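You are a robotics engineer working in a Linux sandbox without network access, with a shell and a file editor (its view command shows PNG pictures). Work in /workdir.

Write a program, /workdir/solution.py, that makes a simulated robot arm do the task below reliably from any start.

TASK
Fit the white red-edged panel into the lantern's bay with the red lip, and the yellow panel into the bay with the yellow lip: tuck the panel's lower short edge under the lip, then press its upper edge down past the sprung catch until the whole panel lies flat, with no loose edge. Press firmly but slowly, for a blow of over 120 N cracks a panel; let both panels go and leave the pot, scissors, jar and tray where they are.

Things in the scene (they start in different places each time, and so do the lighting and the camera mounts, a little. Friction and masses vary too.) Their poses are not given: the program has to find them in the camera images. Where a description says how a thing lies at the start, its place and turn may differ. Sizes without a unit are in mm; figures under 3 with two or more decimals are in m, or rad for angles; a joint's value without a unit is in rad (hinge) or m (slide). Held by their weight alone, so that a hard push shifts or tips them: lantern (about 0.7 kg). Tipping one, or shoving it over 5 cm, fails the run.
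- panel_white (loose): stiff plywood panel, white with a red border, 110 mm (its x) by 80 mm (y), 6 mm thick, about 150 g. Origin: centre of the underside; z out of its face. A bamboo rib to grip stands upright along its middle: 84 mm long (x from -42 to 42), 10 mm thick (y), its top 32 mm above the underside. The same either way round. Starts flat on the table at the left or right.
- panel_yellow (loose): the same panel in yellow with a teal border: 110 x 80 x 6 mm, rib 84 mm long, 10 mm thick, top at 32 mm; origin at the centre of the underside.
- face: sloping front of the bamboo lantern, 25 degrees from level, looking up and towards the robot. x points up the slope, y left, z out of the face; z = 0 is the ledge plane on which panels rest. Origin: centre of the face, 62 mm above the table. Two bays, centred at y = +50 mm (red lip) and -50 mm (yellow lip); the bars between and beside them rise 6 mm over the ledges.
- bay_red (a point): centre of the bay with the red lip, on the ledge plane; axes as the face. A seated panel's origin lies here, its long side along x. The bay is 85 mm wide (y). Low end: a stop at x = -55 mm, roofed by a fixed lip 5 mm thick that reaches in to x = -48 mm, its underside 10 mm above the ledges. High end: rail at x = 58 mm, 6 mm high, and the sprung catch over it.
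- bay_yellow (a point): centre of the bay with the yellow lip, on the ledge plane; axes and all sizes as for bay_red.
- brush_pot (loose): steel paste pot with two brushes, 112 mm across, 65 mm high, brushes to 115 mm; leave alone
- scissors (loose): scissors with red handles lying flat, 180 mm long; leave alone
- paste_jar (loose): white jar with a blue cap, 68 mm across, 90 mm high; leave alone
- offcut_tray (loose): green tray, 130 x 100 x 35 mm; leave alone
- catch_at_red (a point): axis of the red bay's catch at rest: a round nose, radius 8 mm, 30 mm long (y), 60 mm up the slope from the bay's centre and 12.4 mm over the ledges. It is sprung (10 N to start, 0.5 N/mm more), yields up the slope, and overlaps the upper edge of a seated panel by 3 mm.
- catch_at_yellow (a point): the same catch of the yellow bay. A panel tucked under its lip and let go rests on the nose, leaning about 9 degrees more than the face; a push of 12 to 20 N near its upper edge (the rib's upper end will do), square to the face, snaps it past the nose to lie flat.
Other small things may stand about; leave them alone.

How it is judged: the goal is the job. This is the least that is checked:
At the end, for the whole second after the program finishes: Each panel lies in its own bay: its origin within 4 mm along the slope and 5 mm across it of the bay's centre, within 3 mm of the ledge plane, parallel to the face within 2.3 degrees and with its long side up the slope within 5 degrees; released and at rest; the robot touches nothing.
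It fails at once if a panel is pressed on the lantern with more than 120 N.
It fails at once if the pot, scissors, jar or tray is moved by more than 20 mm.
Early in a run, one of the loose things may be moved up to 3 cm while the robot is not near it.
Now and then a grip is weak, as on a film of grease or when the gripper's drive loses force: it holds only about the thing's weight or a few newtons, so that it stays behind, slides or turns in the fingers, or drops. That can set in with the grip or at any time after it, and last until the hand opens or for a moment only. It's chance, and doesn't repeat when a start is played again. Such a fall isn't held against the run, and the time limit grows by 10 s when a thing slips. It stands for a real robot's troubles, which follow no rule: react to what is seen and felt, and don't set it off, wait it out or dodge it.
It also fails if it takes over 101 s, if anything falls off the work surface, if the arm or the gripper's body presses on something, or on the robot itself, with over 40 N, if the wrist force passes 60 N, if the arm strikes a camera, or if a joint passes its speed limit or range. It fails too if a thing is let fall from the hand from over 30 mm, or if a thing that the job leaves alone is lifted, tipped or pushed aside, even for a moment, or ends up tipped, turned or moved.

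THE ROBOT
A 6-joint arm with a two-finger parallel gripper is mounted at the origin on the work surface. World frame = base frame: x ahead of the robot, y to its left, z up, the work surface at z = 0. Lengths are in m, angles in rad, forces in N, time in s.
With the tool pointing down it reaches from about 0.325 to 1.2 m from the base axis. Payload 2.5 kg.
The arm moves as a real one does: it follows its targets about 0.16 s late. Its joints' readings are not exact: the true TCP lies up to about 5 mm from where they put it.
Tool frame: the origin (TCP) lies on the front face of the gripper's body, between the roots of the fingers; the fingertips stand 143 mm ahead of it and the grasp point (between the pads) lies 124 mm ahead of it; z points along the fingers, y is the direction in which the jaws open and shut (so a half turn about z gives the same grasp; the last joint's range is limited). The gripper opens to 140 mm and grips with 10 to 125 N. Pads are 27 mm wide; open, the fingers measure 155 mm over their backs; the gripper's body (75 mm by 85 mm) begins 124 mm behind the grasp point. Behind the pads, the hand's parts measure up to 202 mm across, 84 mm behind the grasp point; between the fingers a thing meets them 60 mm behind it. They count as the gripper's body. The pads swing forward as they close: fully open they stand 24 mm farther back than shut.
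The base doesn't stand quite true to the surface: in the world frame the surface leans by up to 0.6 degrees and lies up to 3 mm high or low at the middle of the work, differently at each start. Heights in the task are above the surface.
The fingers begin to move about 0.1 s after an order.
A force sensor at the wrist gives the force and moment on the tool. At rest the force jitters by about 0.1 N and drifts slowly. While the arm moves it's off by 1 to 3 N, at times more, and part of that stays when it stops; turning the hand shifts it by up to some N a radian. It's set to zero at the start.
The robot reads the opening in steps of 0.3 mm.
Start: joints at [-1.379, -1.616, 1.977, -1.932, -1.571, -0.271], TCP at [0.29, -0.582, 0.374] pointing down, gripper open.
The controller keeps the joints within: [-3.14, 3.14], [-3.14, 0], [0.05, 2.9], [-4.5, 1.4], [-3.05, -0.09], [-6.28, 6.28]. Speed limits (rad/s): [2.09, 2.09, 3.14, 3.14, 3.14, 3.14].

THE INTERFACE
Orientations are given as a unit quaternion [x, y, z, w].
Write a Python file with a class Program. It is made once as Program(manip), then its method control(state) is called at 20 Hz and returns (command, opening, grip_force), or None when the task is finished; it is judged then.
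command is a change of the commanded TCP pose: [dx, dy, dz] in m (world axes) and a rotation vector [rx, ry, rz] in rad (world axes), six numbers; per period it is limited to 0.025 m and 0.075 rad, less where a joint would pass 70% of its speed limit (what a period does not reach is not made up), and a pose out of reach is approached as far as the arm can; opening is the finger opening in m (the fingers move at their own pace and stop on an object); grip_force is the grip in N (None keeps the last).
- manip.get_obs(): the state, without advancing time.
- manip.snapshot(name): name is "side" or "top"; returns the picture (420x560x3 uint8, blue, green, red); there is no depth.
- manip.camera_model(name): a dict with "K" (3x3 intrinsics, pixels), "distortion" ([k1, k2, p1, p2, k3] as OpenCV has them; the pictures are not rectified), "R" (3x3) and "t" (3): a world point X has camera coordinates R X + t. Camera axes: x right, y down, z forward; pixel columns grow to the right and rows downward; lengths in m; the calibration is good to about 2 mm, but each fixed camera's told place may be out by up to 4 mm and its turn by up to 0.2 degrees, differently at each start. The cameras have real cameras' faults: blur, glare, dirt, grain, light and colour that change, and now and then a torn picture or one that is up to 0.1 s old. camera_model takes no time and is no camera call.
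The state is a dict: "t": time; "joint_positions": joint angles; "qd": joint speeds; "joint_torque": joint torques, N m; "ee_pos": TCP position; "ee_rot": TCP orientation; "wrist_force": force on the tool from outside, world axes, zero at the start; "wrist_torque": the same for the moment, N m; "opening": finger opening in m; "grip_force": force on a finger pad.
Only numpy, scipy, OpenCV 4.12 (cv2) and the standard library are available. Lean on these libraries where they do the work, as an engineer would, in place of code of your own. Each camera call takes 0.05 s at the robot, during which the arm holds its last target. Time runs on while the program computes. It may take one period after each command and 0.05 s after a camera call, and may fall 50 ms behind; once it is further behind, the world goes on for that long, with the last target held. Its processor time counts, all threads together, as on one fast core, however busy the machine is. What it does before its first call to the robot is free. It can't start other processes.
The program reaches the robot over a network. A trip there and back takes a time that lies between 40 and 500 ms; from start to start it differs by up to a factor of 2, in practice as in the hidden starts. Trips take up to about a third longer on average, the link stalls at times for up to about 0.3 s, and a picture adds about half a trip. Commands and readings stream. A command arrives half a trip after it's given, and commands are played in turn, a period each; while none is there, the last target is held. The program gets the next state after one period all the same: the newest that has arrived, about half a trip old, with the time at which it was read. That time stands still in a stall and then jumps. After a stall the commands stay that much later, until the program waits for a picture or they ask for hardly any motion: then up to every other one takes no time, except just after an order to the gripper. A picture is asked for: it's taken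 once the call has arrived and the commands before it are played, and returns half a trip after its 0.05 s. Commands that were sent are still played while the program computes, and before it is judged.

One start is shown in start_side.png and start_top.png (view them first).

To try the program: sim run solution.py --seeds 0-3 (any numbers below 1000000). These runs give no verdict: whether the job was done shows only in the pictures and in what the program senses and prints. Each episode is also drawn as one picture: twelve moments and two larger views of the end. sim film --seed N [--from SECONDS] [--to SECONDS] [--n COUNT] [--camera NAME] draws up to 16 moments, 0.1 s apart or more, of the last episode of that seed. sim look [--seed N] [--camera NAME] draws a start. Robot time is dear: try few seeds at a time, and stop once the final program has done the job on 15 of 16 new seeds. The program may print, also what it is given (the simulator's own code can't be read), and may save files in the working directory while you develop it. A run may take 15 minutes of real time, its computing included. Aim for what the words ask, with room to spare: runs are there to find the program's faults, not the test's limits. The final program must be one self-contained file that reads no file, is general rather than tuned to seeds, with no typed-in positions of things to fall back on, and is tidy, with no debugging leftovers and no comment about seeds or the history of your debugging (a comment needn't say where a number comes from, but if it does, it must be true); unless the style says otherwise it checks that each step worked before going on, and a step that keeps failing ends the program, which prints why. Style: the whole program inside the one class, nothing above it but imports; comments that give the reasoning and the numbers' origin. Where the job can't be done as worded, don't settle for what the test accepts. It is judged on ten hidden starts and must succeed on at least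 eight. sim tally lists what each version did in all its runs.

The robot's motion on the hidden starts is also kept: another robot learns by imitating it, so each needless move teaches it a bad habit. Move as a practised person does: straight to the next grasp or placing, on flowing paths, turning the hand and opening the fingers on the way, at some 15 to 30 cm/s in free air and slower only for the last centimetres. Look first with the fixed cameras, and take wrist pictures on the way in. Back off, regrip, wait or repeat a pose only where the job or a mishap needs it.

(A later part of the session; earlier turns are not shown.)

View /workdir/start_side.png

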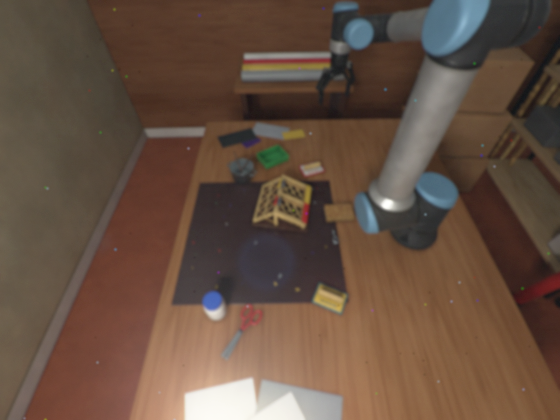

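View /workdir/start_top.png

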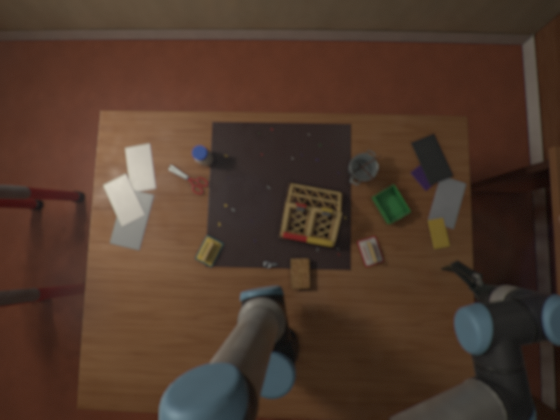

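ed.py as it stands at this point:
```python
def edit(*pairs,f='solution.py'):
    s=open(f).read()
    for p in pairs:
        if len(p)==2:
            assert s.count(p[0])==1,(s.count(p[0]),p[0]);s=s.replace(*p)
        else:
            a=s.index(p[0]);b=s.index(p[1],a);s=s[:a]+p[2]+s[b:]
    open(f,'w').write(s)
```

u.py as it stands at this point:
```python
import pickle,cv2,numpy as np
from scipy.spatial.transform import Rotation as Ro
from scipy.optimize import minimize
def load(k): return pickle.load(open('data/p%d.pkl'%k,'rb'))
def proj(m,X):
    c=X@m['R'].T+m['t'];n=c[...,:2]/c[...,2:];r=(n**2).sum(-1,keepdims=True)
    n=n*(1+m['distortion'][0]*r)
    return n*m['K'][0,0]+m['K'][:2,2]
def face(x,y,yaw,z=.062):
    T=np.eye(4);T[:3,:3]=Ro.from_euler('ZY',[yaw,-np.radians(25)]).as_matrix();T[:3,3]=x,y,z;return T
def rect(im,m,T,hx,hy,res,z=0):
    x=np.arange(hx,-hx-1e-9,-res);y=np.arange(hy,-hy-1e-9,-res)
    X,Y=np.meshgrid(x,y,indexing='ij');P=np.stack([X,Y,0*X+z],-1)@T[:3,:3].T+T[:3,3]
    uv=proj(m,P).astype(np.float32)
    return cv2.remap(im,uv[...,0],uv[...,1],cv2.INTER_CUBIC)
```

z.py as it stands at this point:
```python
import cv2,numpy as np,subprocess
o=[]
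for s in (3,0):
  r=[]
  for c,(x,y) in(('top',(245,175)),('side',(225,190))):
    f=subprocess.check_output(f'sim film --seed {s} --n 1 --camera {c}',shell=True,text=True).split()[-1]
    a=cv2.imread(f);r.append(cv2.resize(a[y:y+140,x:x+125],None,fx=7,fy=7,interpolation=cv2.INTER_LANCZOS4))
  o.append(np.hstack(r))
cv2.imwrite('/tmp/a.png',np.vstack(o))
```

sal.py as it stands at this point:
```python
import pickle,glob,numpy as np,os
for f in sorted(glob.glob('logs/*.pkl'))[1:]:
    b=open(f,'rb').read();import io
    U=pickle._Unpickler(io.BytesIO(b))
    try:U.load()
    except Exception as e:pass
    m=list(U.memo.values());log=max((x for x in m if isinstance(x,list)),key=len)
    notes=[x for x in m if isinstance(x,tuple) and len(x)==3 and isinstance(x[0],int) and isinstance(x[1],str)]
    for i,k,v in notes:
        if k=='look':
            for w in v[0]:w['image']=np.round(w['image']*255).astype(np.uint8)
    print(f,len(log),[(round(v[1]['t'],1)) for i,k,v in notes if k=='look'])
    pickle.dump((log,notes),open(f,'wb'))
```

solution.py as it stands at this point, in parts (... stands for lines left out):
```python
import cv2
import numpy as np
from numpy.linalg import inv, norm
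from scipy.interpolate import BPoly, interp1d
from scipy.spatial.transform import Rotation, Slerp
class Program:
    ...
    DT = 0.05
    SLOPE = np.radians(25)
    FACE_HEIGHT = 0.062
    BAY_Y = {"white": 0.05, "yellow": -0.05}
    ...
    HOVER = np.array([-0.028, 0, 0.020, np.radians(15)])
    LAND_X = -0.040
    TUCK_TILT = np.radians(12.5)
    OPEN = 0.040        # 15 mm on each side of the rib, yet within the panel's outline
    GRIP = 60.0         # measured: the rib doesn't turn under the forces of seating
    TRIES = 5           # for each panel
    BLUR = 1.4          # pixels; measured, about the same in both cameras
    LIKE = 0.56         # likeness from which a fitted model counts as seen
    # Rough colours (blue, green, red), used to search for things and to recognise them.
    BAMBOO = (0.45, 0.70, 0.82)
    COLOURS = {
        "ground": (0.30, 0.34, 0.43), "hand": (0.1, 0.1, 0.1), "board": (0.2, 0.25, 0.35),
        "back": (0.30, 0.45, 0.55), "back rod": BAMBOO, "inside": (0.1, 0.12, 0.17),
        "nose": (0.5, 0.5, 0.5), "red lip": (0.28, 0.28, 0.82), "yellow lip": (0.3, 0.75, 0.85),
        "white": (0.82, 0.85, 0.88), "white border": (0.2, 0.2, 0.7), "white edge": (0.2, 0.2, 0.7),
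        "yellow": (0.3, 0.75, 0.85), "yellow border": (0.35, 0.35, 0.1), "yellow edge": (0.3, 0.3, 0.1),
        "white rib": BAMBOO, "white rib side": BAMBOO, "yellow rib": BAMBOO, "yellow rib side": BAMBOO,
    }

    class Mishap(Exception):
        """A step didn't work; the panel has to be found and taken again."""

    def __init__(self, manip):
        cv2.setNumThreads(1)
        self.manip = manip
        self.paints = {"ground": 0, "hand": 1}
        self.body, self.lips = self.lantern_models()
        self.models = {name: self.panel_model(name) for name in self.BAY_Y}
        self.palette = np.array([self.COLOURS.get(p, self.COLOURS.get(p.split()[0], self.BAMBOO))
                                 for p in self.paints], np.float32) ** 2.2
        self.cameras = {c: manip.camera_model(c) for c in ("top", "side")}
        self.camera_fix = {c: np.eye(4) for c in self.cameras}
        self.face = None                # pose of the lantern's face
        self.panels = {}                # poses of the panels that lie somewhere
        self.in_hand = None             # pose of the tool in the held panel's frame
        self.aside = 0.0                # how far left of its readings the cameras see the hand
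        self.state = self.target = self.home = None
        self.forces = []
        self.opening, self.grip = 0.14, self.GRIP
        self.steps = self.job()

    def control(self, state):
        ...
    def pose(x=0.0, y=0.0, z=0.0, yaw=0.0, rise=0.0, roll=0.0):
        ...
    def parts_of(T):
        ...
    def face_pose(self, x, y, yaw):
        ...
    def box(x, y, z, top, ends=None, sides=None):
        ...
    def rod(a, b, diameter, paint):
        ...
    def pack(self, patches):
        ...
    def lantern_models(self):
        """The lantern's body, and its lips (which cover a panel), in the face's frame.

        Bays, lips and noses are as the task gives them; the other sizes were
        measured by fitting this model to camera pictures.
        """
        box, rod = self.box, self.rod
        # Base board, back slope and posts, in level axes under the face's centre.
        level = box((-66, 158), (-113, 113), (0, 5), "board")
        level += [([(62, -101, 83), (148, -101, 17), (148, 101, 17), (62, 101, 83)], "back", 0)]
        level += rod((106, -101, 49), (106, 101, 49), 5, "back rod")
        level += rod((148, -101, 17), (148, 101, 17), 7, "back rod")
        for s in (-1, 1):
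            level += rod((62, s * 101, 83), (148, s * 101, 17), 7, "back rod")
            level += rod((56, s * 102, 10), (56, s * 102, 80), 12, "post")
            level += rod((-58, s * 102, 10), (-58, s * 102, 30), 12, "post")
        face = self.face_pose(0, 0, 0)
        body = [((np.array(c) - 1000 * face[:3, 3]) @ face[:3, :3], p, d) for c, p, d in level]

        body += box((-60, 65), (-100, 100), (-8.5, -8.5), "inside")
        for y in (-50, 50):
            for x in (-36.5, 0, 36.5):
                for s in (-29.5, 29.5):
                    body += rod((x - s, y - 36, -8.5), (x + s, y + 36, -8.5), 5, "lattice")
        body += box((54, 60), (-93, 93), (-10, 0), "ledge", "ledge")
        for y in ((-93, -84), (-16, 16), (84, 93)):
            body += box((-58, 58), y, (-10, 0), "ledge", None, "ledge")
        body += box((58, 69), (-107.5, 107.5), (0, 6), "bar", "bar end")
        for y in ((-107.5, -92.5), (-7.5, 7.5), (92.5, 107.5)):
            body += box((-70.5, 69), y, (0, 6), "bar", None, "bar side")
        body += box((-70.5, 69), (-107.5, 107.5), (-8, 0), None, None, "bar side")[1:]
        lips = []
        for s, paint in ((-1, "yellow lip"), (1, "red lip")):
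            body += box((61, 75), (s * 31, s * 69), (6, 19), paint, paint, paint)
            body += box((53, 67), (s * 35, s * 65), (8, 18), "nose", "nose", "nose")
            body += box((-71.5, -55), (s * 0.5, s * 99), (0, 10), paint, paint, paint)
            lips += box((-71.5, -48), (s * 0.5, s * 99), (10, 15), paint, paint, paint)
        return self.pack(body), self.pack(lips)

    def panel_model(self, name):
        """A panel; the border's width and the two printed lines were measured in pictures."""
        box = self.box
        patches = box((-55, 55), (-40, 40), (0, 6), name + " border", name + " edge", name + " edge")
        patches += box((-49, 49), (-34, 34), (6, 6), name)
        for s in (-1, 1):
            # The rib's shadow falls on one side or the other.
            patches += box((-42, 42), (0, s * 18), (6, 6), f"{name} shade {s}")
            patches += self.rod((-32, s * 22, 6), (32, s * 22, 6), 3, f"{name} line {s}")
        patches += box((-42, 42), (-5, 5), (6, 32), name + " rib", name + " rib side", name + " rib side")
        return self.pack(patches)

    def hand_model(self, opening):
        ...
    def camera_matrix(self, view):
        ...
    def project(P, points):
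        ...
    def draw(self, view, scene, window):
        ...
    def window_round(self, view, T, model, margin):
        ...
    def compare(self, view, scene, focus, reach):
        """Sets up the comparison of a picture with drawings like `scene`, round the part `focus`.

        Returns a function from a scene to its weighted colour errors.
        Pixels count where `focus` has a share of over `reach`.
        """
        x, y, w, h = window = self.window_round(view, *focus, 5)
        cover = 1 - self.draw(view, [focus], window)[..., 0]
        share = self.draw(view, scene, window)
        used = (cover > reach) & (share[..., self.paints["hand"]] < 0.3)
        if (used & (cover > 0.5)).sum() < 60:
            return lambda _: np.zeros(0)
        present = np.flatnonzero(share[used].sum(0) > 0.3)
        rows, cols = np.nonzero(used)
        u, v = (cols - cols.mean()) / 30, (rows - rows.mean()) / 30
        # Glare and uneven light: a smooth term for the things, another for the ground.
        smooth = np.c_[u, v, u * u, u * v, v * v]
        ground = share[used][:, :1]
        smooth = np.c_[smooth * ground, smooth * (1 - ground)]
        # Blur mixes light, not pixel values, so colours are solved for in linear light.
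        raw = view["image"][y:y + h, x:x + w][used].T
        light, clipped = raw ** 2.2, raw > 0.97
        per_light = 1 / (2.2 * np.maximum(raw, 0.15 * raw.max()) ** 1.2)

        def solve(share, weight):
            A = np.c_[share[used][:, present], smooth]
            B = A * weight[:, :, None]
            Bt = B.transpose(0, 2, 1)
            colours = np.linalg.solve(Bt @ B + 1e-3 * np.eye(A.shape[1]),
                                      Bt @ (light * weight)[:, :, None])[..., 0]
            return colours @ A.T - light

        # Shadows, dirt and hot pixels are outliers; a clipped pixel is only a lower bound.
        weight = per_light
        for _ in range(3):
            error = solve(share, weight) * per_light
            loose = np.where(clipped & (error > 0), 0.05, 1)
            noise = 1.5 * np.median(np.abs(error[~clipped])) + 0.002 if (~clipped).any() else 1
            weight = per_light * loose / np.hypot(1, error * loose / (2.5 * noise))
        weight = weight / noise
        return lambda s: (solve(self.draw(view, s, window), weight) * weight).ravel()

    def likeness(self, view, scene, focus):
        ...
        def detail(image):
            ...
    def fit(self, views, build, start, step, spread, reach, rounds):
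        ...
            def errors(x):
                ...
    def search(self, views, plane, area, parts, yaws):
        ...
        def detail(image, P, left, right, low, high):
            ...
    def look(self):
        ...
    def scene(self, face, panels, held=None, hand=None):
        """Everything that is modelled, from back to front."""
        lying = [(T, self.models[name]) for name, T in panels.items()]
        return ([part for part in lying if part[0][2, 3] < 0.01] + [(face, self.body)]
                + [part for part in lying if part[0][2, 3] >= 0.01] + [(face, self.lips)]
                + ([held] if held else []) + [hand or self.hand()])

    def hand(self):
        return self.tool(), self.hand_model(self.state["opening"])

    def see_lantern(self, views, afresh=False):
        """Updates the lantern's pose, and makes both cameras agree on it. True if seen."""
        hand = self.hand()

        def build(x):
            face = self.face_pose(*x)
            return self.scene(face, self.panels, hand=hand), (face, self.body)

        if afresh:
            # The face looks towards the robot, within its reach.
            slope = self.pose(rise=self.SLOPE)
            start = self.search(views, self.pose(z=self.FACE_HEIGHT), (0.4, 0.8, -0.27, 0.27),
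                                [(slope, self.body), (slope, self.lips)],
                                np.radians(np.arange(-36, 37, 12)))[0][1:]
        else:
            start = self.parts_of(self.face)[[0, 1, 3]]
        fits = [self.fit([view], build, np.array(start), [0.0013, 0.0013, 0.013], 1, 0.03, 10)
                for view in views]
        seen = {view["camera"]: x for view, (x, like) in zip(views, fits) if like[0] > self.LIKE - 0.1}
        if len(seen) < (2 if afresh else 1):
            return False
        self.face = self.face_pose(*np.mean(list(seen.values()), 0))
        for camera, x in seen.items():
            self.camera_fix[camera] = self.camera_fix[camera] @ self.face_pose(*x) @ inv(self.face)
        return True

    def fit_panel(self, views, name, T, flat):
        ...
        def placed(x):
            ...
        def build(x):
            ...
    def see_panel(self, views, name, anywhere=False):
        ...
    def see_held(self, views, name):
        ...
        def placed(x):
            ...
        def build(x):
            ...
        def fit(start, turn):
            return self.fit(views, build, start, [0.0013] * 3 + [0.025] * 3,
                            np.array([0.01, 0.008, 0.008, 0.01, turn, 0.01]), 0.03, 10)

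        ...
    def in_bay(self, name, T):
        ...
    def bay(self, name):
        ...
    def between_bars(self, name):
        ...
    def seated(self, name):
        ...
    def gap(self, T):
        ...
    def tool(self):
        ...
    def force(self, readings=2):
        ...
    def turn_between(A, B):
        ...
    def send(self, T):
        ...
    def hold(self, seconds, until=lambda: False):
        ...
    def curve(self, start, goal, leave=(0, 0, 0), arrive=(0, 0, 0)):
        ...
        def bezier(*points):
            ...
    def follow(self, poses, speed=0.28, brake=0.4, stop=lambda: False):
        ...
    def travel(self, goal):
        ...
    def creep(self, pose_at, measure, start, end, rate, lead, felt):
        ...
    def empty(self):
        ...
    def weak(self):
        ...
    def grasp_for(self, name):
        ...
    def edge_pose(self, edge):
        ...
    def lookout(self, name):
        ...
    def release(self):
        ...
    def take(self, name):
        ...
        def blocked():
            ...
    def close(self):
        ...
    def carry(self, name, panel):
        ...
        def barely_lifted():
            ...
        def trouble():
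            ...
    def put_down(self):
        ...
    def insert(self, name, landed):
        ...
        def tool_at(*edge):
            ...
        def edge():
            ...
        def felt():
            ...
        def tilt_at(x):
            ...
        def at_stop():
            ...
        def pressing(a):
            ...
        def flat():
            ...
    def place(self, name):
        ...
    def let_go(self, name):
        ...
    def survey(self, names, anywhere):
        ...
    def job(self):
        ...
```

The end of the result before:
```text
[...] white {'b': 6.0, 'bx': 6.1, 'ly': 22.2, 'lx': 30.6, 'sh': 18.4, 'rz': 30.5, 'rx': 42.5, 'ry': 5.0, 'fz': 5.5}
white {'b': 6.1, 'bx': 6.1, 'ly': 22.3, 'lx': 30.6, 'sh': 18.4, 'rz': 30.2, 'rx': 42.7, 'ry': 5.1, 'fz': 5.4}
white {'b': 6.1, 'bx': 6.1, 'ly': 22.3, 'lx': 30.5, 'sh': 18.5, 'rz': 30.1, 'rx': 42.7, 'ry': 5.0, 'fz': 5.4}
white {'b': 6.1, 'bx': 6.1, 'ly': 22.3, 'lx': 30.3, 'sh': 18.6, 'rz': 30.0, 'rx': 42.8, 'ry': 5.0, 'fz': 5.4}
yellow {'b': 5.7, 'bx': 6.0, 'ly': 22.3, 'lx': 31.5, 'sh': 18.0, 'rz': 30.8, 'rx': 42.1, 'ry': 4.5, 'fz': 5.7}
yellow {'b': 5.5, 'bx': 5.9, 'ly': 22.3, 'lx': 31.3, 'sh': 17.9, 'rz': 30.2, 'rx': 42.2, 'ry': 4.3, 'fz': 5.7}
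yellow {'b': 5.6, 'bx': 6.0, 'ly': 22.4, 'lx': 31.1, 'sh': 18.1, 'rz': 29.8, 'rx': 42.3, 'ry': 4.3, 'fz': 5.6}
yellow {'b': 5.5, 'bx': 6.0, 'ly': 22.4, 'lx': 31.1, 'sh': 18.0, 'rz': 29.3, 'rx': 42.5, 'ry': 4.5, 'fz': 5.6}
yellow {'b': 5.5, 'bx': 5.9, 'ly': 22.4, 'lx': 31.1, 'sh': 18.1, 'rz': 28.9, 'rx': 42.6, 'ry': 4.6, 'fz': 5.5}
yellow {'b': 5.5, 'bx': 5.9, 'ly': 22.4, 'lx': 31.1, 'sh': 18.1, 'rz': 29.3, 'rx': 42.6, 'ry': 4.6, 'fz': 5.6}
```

```bash
cd /workdir; cat > e4.py <<'E'
from ed import edit
edit(('''The lantern's body, and its lips (which cover a panel), in the face's frame.''','''The lantern in its face's frame; also its lips and its noses, which may cover a panel.'''),
("        lips = []\n","        lips, noses = [], []\n"),
("body += box((53, 67)","noses += box((53, 67)"),
("return self.pack(body), self.pack(lips)","return self.pack(body + noses + lips), self.pack(lips), self.pack(noses)"),
("self.body, self.lips = ","self.body, self.lips, self.noses = "),
("[(slope, self.body), (slope, self.lips)]","[(slope, self.body)]"),
('name + " border", name + " edge", name + " edge")','*[name + " border"] * 3)'),
(', "white edge": (0.2, 0.2, 0.7)',''),(', "yellow edge": (0.3, 0.3, 0.1)',''),
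("        lying = [(T, self.models","    def hand(self)",'''        scene = [(T, self.models[name]) for name, T in panels.items() if T[2, 3] < 0.02]
        scene.append((face, self.body))
        for name, T in panels.items():
            if T[2, 3] >= 0.02:
                # The bars hide a panel's sides as far as it is sunk between them.
                corners, paints, diameters = self.models[name]
                on_face = inv(face) @ T
                x, _, z = np.moveaxis(corners @ on_face[:3, :3].T + on_face[:3, 3], -1, 0)
                sunk = np.clip(0.006 - z, 0, 0.006) * (corners[..., 2] == 0)
                scene.append((T, (corners + sunk[..., None] * (0, 0, 1), paints, diameters)))
                if (z[x < -0.04] < 0.004).any():
                    scene.append((face, self.lips))
                if (z[x > 0.05] < 0.008).any():
                    scene.append((face, self.noses))
        return scene + ([held] if held else []) + [hand or self.hand()]

'''))
E
python3 e4.py
cat > rp.py <<'E'
from u import *
import glob,time
from numpy.linalg import inv
from solution import Program
np.set_printoptions(precision=1,suppress=True,linewidth=200)
K=np.repeat([1e3,57.3],3)
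class M:
    def camera_model(s,c):return 0
class Q(Program):
    def fit(s,views,build,*a):
        r=Program.fit(s,views,build,*a);s.l.append(r[1].round(2).tolist());s.last=(views,build(r[0]));return r
def looks(f):
    log,notes=pickle.load(open(f,'rb'))
    for j,(i,k,v) in enumerate(notes):
        if k=='look':
            p=Q(M());p.l=[];V,p.state,p.camera_fix,p.face,p.panels,p.in_hand=v[:6]
            V=[{**w,'image':w['image'].astype(np.float32)/255} for w in V]
            yield p,V,(notes[j+1][2] if j+1<len(notes) and notes[j+1][1]=='held' else None)
def pic(p):
    V,(sc,fo)=p.last;o=[]
    for v in V:
        x,y,w,h=W=p.window_round(v,*fo,10);a=v['image'][y:y+h,x:x+w];d=(p.draw(v,sc,W)@p.palette)**(1/2.2)
        o+=[cv2.resize(z,(230,230),interpolation=cv2.INTER_CUBIC) for z in(a/max(.5,a.max()),d)]
    return np.hstack(o)
def save(ims):
    while len(ims)%2:ims.append(ims[0]*0)
    cv2.imwrite('/tmp/a.png',(np.clip(np.vstack([np.hstack(ims[i:i+2]) for i in range(0,len(ims),2)]),0,1)*255).astype(np.uint8))
E
cat > t5.py <<'E'
from rp import *
ims=[]
for f,tm in zip(sorted(glob.glob('logs/*.pkl')),(42,34,49)):
    prev=None
    for p,V,h in looks(f):
        t=p.state['t']
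        if t<2 or t>tm:continue
        for n,T in p.panels.items():
            if T[2,3]>.03 and not(33<t<34 and tm==42 and n=='yellow'):p.panels[n]=p.bay(n)
        if prev:p.face,p.camera_fix=prev
        F=p.face;r=p.see_lantern(V);print('%.1f'%t,r,p.parts_of(inv(F)@p.face)*K,p.l,[(x@p.face)[:2,3]*1e3-p.face[:2,3]*1e3 for x in p.camera_fix.values()]);p.l=[]
        if h:
            G=p.in_hand;r=p.see_held(V,h);print('   held',h,r,p.parts_of(G@inv(p.in_hand))*K,p.l,p.in_bay(h,p.tool()@inv(p.in_hand))*K);ims.append(pic(p))
        else:
            for n,T in p.panels.items():
                if T[2,3]>.03:
                    l,T=p.fit_panel(V,n,T,False);print('   ',n,round(l,2),p.in_bay(n,T)*K);ims.append(pic(p))
        prev=p.face,p.camera_fix
save(ims[:18])
E
export OMP_NUM_THREADS=1 OPENBLAS_NUM_THREADS=1; python3 t5.py
```

View /tmp/a.png

```text
4.4 True [ 0.1  0.1 -0.   0.1  0.   0. ] [[0.86], [0.83]] [array([-1.6, -0.4]), array([1.6, 0.4])]
10.2 True [-0.3 -0.1  0.1  0.3  0.   0.1] [[0.69], [0.6]] [array([-1.6, -1.5]), array([1.6, 1.5])]
   held white True [ 0.5 -1.2  0.6 -0.4 -0.4 -0. ] [[0.93, 0.82], [0.93, 0.82]] [-27.5  -0.6  20.8  -0.6  14.6  -0.1]
20.3 True [ 1.3  0.1 -0.6 -1.   0.  -0.5] [[0.86], [0.79]] [array([-1.7, -0.7]), array([1.7, 0.7])]
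    white 0.84 [-55.7   1.4  -1.8  -0.   -0.7   2.5]
25.6 True [-0.3  0.6  0.1  0.   0.   0. ] [[0.63], [0.68]] [array([-1.6, -1. ]), array([1.6, 1. ])]
   held yellow True [ 1.   1.1  4.6 -0.1  0.   0.3] [[0.81, 0.83], [0.81, 0.83]] [-28.1   0.3  24.5  -0.1  15.    0.3]
33.4 True [ 0.9 -4.1 -0.4  1.4  0.   0.6] [[0.82], [0.77]] [array([-1.8, -0.1]), array([1.8, 0.1])]
    white 0.83 [-54.6   0.4  -3.1   0.4   1.5   3. ]
    yellow 0.81 [-51.9  -1.4  -3.2  -0.   10.3   0.6]
41.9 True [ 0.6 -1.6 -0.3 -0.2  0.  -0.1] [[0.83], [0.77]] [array([-1.8, -0.9]), array([1.8, 0.9])]
    white 0.76 [-54.1   2.7  -1.   -0.8  -0.2   1.2]
    yellow 0.8 [-54.   -0.6  -6.9   0.    3.2   3.3]
4.0 True [ 0.   0.1 -0.   0.   0.   0. ] [[0.85], [0.82]] [array([ 0.4, -0.2]), array([-0.4,  0.2])]
9.3 True [-0.1  0.1  0.   0.1  0.   0. ] [[0.69], [0.65]] [array([ 0.4, -0.4]), array([-0.4,  0.4])]
   held white True [ 1.4 -3.3 -5.8 -0.   0.4  0.3] [[0.92, 0.92], [0.91, 0.91]] [-25.   -3.3  14.3  -0.1  15.3   0.2]
18.9 True [-0.2  0.3  0.1 -0.6  0.  -0.3] [[0.86], [0.83]] [array([ 0.3, -0.6]), array([-0.3,  0.6])]
    white 0.85 [-58.4   1.8   0.4  -0.9  -0.2   4.8]
24.2 True [ 0.1  0.5 -0.1 -0.   0.  -0. ] [[0.61], [0.73]] [array([ 0.2, -0.7]), array([-0.2,  0.7])]
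   held yellow True [-2.7 -0.6 -1.3 -0.3  0.   0.2] [[0.84, 0.92], [0.83, 0.91]] [-30.6  -0.9  18.   -0.2  15.    0.3]
33.0 True [-0.8 -0.9  0.4  0.5  0.   0.2] [[0.81], [0.77]] [array([ 0.2, -0.9]), array([-0.2,  0.9])]
    white 0.83 [-57.3  -0.9  -3.7  -0.3   0.4   3.6]
    yellow 0.81 [-54.6  -0.9  -8.   -0.5   4.1   0.1]
4.0 True [-0.   0.2  0.   0.   0.   0. ] [[0.8], [0.73]] [array([-0.2,  1.6]), array([ 0.2, -1.6])]
9.9 False [ 0.  0.  0. -0. -0.  0.] [[-0.24], [-0.06]] [array([-0.2,  1.6]), array([ 0.2, -1.6])]
   held yellow True [ 1.4 -3.1 -6.1 -0.   3.  -0.3] [[0.73, 0.69]] [-24.5  -3.1  11.6  -0.   17.9  -0.3]
18.3 False [ 0.  0.  0. -0. -0.  0.] [[-0.24], [-0.08]] [array([-0.2,  1.6]), array([ 0.2, -1.6])]
    yellow 0.06 [-52.    1.8   5.7   0.  -10.4  -0.5]
24.8 False [ 0.  0.  0. -0. -0.  0.] [[-0.15], [-0.11]] [array([-0.2,  1.6]), array([ 0.2, -1.6])]
   held yellow True [ 0.5 -1.3  2.8 -0.1  3.3 -0.2] [[0.74, 0.8]] [ -8.1 -11.9  10.6   0.   18.3  -0.1]
34.5 False [ 0.  0.  0. -0. -0.  0.] [[-0.14], [-0.04]] [array([-0.2,  1.6]), array([ 0.2, -1.6])]
    yellow 0.34 [-36.9  -8.2 -18.   -1.1   5.5   2.1]
39.4 False [ 0.  0.  0. -0. -0.  0.] [[-0.32], [0.09]] [array([-0.2,  1.6]), array([ 0.2, -1.6])]
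   held white True [ 0.9 -1.7 -0.4 -0.  -0.  -0.2] [[0.82, 0.6], [0.82, 0.59], [0.8, 0.61]] [ -7.9 -12.3  10.7   0.   15.   -0.2]
48.1 False [ 0.  0.  0. -0. -0.  0.] [[-0.29], [0.14]] [array([-0.2,  1.6]), array([ 0.2, -1.6])]
    yellow 0.38 [-37.3  -7.6 -10.1  -1.5   1.8   3.7]
    white 0.4 [-40.7  -4.8 -16.   -2.5   1.5   4.8]
```

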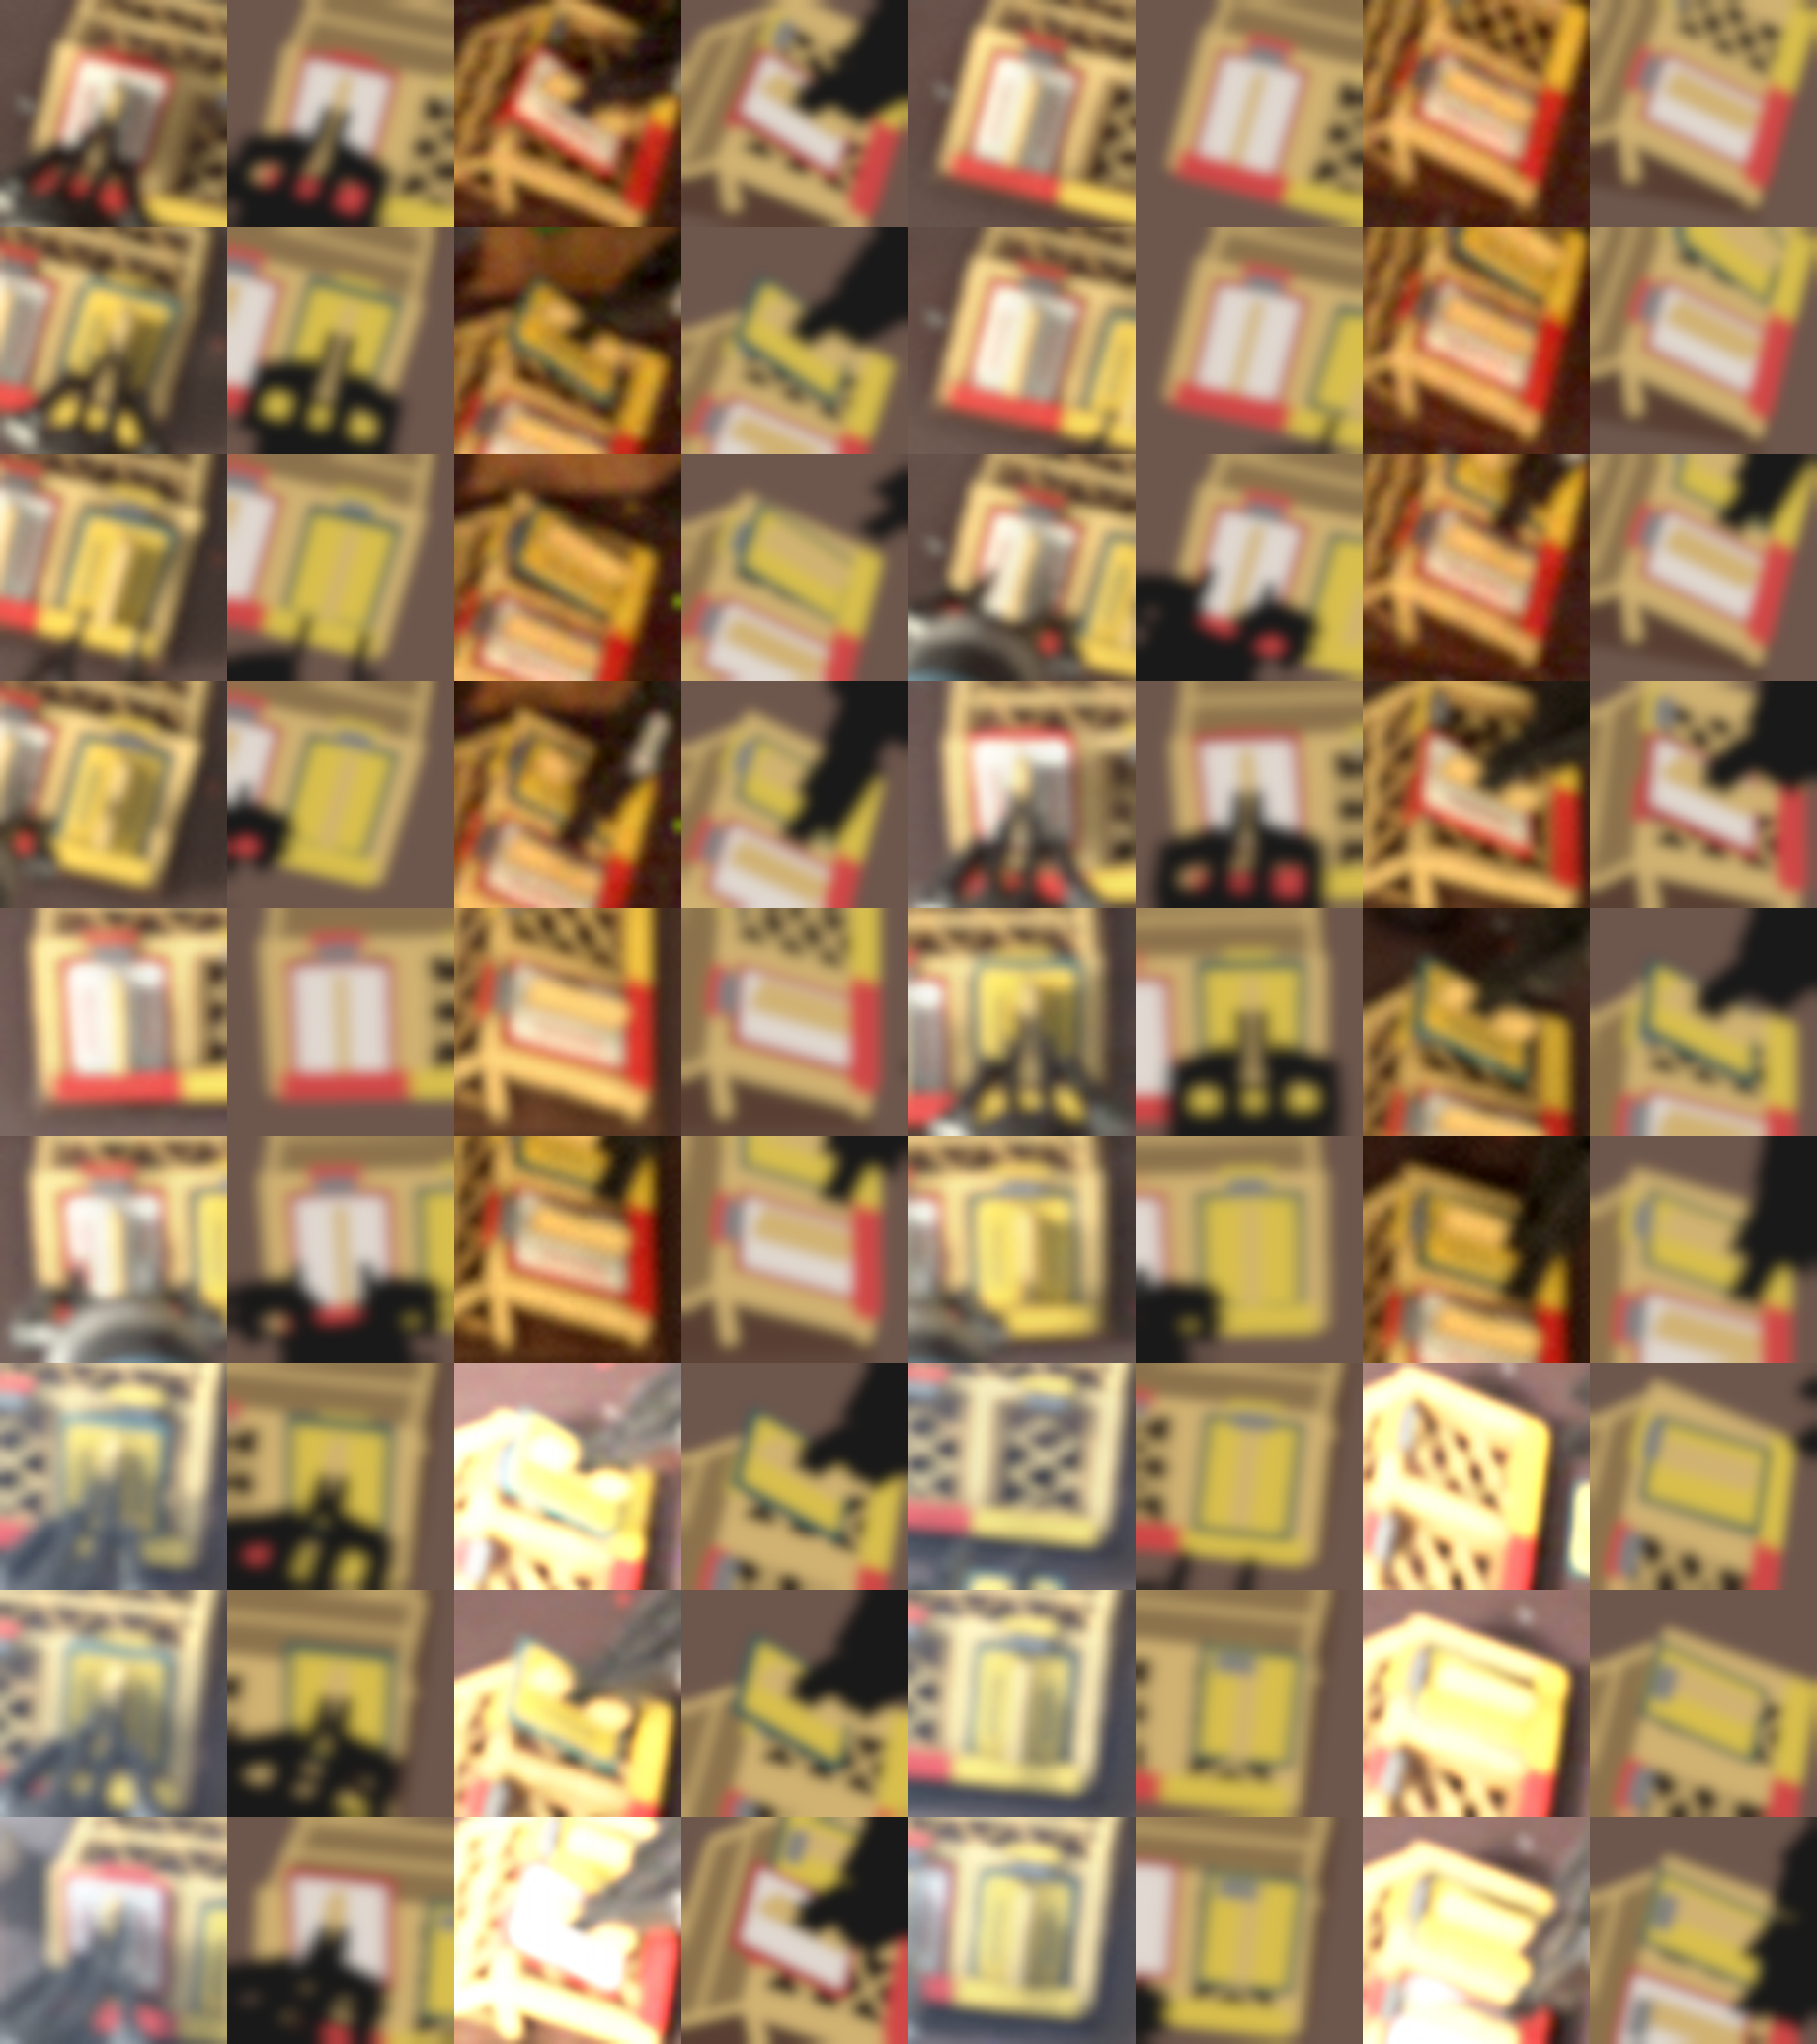

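```bash
cd /workdir; cat > e5.py <<'E'
from ed import edit
edit(("def see_lantern(self, views, afresh=False):","def see_lantern(self, views, afresh=False, held=None):"),
("self.scene(face, self.panels, hand=hand), (face, self.body)","self.scene(face, self.panels, held, hand), (face, self.body)"))
E
python3 e5.py
cat > t6.py <<'E'
from rp import *
import rp,sys
from multiprocessing import Pool
src=open('solution.py').read()
def variant(luma,split,reach,hp):
    s=src.replace("return lambda s: (solve(self.draw(view, s, window), weight) * weight).ravel()",f'''
        unit=(weight/per_light).min(0);bright=raw/np.linalg.norm(raw,axis=0).clip(1e-3);bright=np.where(clipped,0,bright)
        def f(s):
            e=solve(self.draw(view, s, window), weight) * weight
            if focus[1] is self.body:return e.ravel()
            d=light*weight;d=d/np.linalg.norm(d,axis=0).clip(1e-9);l=(e*d).sum(0)
            e=e-d*l
            if {hp}:
                im=np.zeros(used.shape,np.float32);im[used]=l;l=l-(cv2.GaussianBlur(im,(0,0),{hp})/cv2.GaussianBlur(used.astype(np.float32),(0,0),{hp}).clip(1e-6))[used]
            return (e+{luma}*d*l).ravel()
        return f''')
    if split>=1:s=s.replace("        for s in (-1, 1):\n            # The rib's shadow","        patches += box((-49,49),(0,34),(6,6),name+' left')\n        for s in (-1, 1):\n            # The rib's shadow")
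    if split>=2:s=s.replace("        patches += box((-49, 49), (-34, 34)","        patches += box((-55,55),(0,40),(0,6),*[name+' border left']*3)[:4]\n        patches += box((-49, 49), (-34, 34)").replace('self.COLOURS.get(p, ','self.COLOURS.get(p.replace(" left",""), ')
    s=s.replace("turn, 0.01]), 0.03, 10)",f"turn, 0.01]), {reach}, 10)")
    g={};exec(s,g);return g['Program']
# touch truth (x error of stop, z of ledge) relative to the in-hand of the run
TR={(0,10):([-.2,-1.5,-.6],.3,-2.1),(0,25):([.7,.3,4.8],np.nan,3.),(1,9):([2.8,-1.9,-3.9],-.5,.4),(1,24):([-2.4,-.7,-1.5],-.4,.2),(2,24):([-4.3,-3.4,-2.8],-3.8,-2.1),(2,39):([-1.6,-3.1,-3.1],-3.6,-3.2)}
def run(a):
    P=variant(*a);out=[];se=[]
    for k,(f,tm) in enumerate(zip(sorted(glob.glob('logs/*.pkl')),(42,34,49))):
      for q,V,h in looks(f):
        t=q.state['t']
        if t<8 or t>tm or(k==2 and t<20):continue
        p=P(M());p.state,p.camera_fix,p.face,p.panels,p.in_hand=q.state,q.camera_fix,q.face,q.panels,q.in_hand
        for n,T in p.panels.items():
            if T[2,3]>.03 and not(33<t<34 and tm==42 and n=='yellow'):p.panels[n]=p.bay(n)
        if h:
            G=p.in_hand;p.see_held(V,h);x=(p.parts_of(G@inv(p.in_hand))*K);o,ex,ez=TR[k,int(t)]
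            d=p.pose(rise=.26)[:3,:3]@(x[:3]-o);out.append([ex+d[0],x[1],ez+d[2],x[4]])
        else:
            p.see_lantern(V)
            for n,T in p.panels.items():
                if T[2,3]>.03 and not(33<t<34 and tm==42 and n=='yellow'):
                    l,T=p.fit_panel(V,n,p.bay(n),False);se.append(p.in_bay(n,T)*K+(55,0,0,0,0,0))
    o=np.array(out);se=np.array(se)
    return f'{a} x{o[:,0]} y{o[:,1]} z{o[:,2]} p{o[:,3]}\n      seated mean{se.mean(0)} rms{np.sqrt((se**2).mean(0))}'
with Pool(4) as pl:
    for r in pl.imap(run,[(1,0,.03,0),(.3,0,.03,0),(0.1,0,.03,0),(1,1,.03,0),(.3,1,.03,0),(1,2,.03,0),(.3,2,.03,0),(.3,1,.15,0),(1,0,.03,1.5),(1,1,.03,1.5),(.5,2,.03,1.5),(1,1,.03,2.5)]):print(r)
E
export OMP_NUM_THREADS=1 OPENBLAS_NUM_THREADS=1; python3 t6.py
```

```text
(1, 0, 0.03, 0) x[ 0.5  nan -0.4 -0.2 -3.8 -3.5] y[-1.1  0.7 -1.6 -0.5 -3.5 -3.1] z[-1.9  3.3  0.2 -0.1 -2.5 -2.8] p[-0.3 -0.   0.4  0.1 -0.1  0.1]
      seated mean[-1.3  1.2 -3.5 -0.6  1.3  2.4] rms[2.7 2.7 4.9 1.3 2.4 2.9]
(0.3, 0, 0.03, 0) x[ 0.5  nan -1.2 -1.  -2.7 -2.2] y[-2.3 -0.6 -3.8 -2.5 -3.2 -2.9] z[-0.1  3.5 -0.1  0.5 -1.3 -0.5] p[-0.   0.   0.1 -0.   0.  -0. ]
      seated mean[-2.  -0.2 -1.8 -0.3  0.8  2.8] rms[2.9 2.3 2.8 0.8 1.4 3.3]
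(0.1, 0, 0.03, 0) x[-0.   nan -1.2 -1.  -2.5 -2.6] y[-3.  -1.5 -4.  -2.8 -3.3 -2.7] z[-0.9  2.9  0.1  1.1 -1.2 -3.2] p[ 0.   0.   0.1 -0.   0.  -0. ]
      seated mean[-2.  -0.5 -0.8 -0.2  0.3  2.4] rms[2.8 2.7 2.9 1.  1.4 3.1]
(1, 1, 0.03, 0) x[-0.6  nan -1.5 -0.6 -3.5 -3.7] y[-2.8 -0.9 -3.5 -0.7 -3.3 -2.9] z[-4.  -1.1 -2.6 -0.6 -1.8 -2.1] p[-0.1 -0.1  0.5  0.  -0.1  0.4]
      seated mean[-1.4 -0.3 -3.4 -0.3  1.3  1.6] rms[2.  1.7 4.8 1.1 2.5 2.7]
(0.3, 1, 0.03, 0) x[-0.   nan -1.5 -1.4 -3.1 -3.9] y[-3.8 -2.2 -4.6 -3.2 -3.5 -2.9] z[-1.   1.9 -0.9 -0.6 -2.  -3.6] p[ 0.1  0.   0.1 -0.  -0.  -0. ]
      seated mean[-1.8 -2.  -2.1  0.3  1.1  1. ] rms[2.5 2.6 3.5 0.7 2.1 2.6]
(1, 2, 0.03, 0) x[-0.3  nan -1.2 -0.8 -3.8 -2.5] y[-2.9 -0.8 -3.5 -0.8 -3.2 -3.8] z[-3.8 -0.4 -1.8 -1.1 -2.2 -1. ] p[-0.1  0.   0.5 -0.1 -0.1  2.8]
      seated mean[-1.4 -0.3 -4.3 -0.2  1.3  0.7] rms[2.8 2.1 5.4 1.  3.  2.3]
(0.3, 2, 0.03, 0) x[ 0.2  nan -1.6 -1.5 -2.9 -2.8] y[-3.7 -1.8 -4.7 -3.3 -3.5 -2.9] z[-0.9  3.1 -1.  -0.8 -1.8 -1.8] p[ 0.1  0.1  0.1 -0.  -0.   0.1]
      seated mean[-1.8 -1.6 -1.5  0.2  0.8  0.7] rms[2.3 2.2 2.8 0.6 1.6 2.6]
(0.3, 1, 0.15, 0) x[-0.4  nan -1.3 -1.1 -2.7 -3.5] y[-3.7 -1.2 -4.4 -2.9 -2.9 -3.2] z[-0.9  3.5 -0.3  0.5 -0.1 -2.1] p[ 0.1  0.1  0.2 -0.   0.2  0. ]
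      seated mean[-1.8 -2.  -2.1  0.3  1.1  1. ] rms[2.5 2.6 3.5 0.7 2.1 2.6]
(1, 0, 0.03, 1.5) x[ 0.2  nan -1.  -1.3 -3.  -2.9] y[-1.8 -1.  -3.8 -3.  -3.5 -3.6] z[-0.7  1.4 -0.4 -1.4 -1.6 -1.8] p[0.  0.1 0.3 0.  0.  0.1]
      seated mean[-1.1  0.4 -2.7 -0.5  0.9  1.9] rms[1.7 2.4 3.7 1.1 1.7 2.4]
(1, 1, 0.03, 1.5) x[-0.2  nan -1.7 -1.1 -3.2 -3.4] y[-3.6 -1.9 -4.3 -3.2 -3.7 -3.4] z[-2.5  1.3 -1.8 -1.6 -1.9 -3.4] p[ 0.1  0.1  0.3  0.  -0.1 -0. ]
      seated mean[-1.3 -1.6 -2.6  0.3  1.3  0.4] rms[1.7 2.3 3.7 0.7 2.2 2. ]
(0.5, 2, 0.03, 1.5) x[ 0.3  nan -1.6 -1.3 -3.  -3.5] y[-3.8 -2.2 -4.8 -3.5 -3.7 -3.2] z[-0.7  2.5 -1.1 -0.9 -2.2 -3.8] p[ 0.1  0.1  0.1 -0.1 -0.  -0. ]
      seated mean[-1.6 -1.5 -1.4  0.1  0.8  0.7] rms[2.  2.1 3.3 0.5 1.8 2.3]
(1, 1, 0.03, 2.5) x[-0.6  nan -1.5 -1.2 -3.4 -4. ] y[-3.6 -1.7 -4.1 -2.5 -3.6 -3.6] z[-4.2 -0.2 -2.4 -1.8 -2.1 -4.2] p[-0.   0.   0.4  0.1 -0.   0. ]
      seated mean[-1.5 -1.1 -3.1  0.1  1.1  0.9] rms[2.1 2.  4.5 0.7 2.3 2. ]
```

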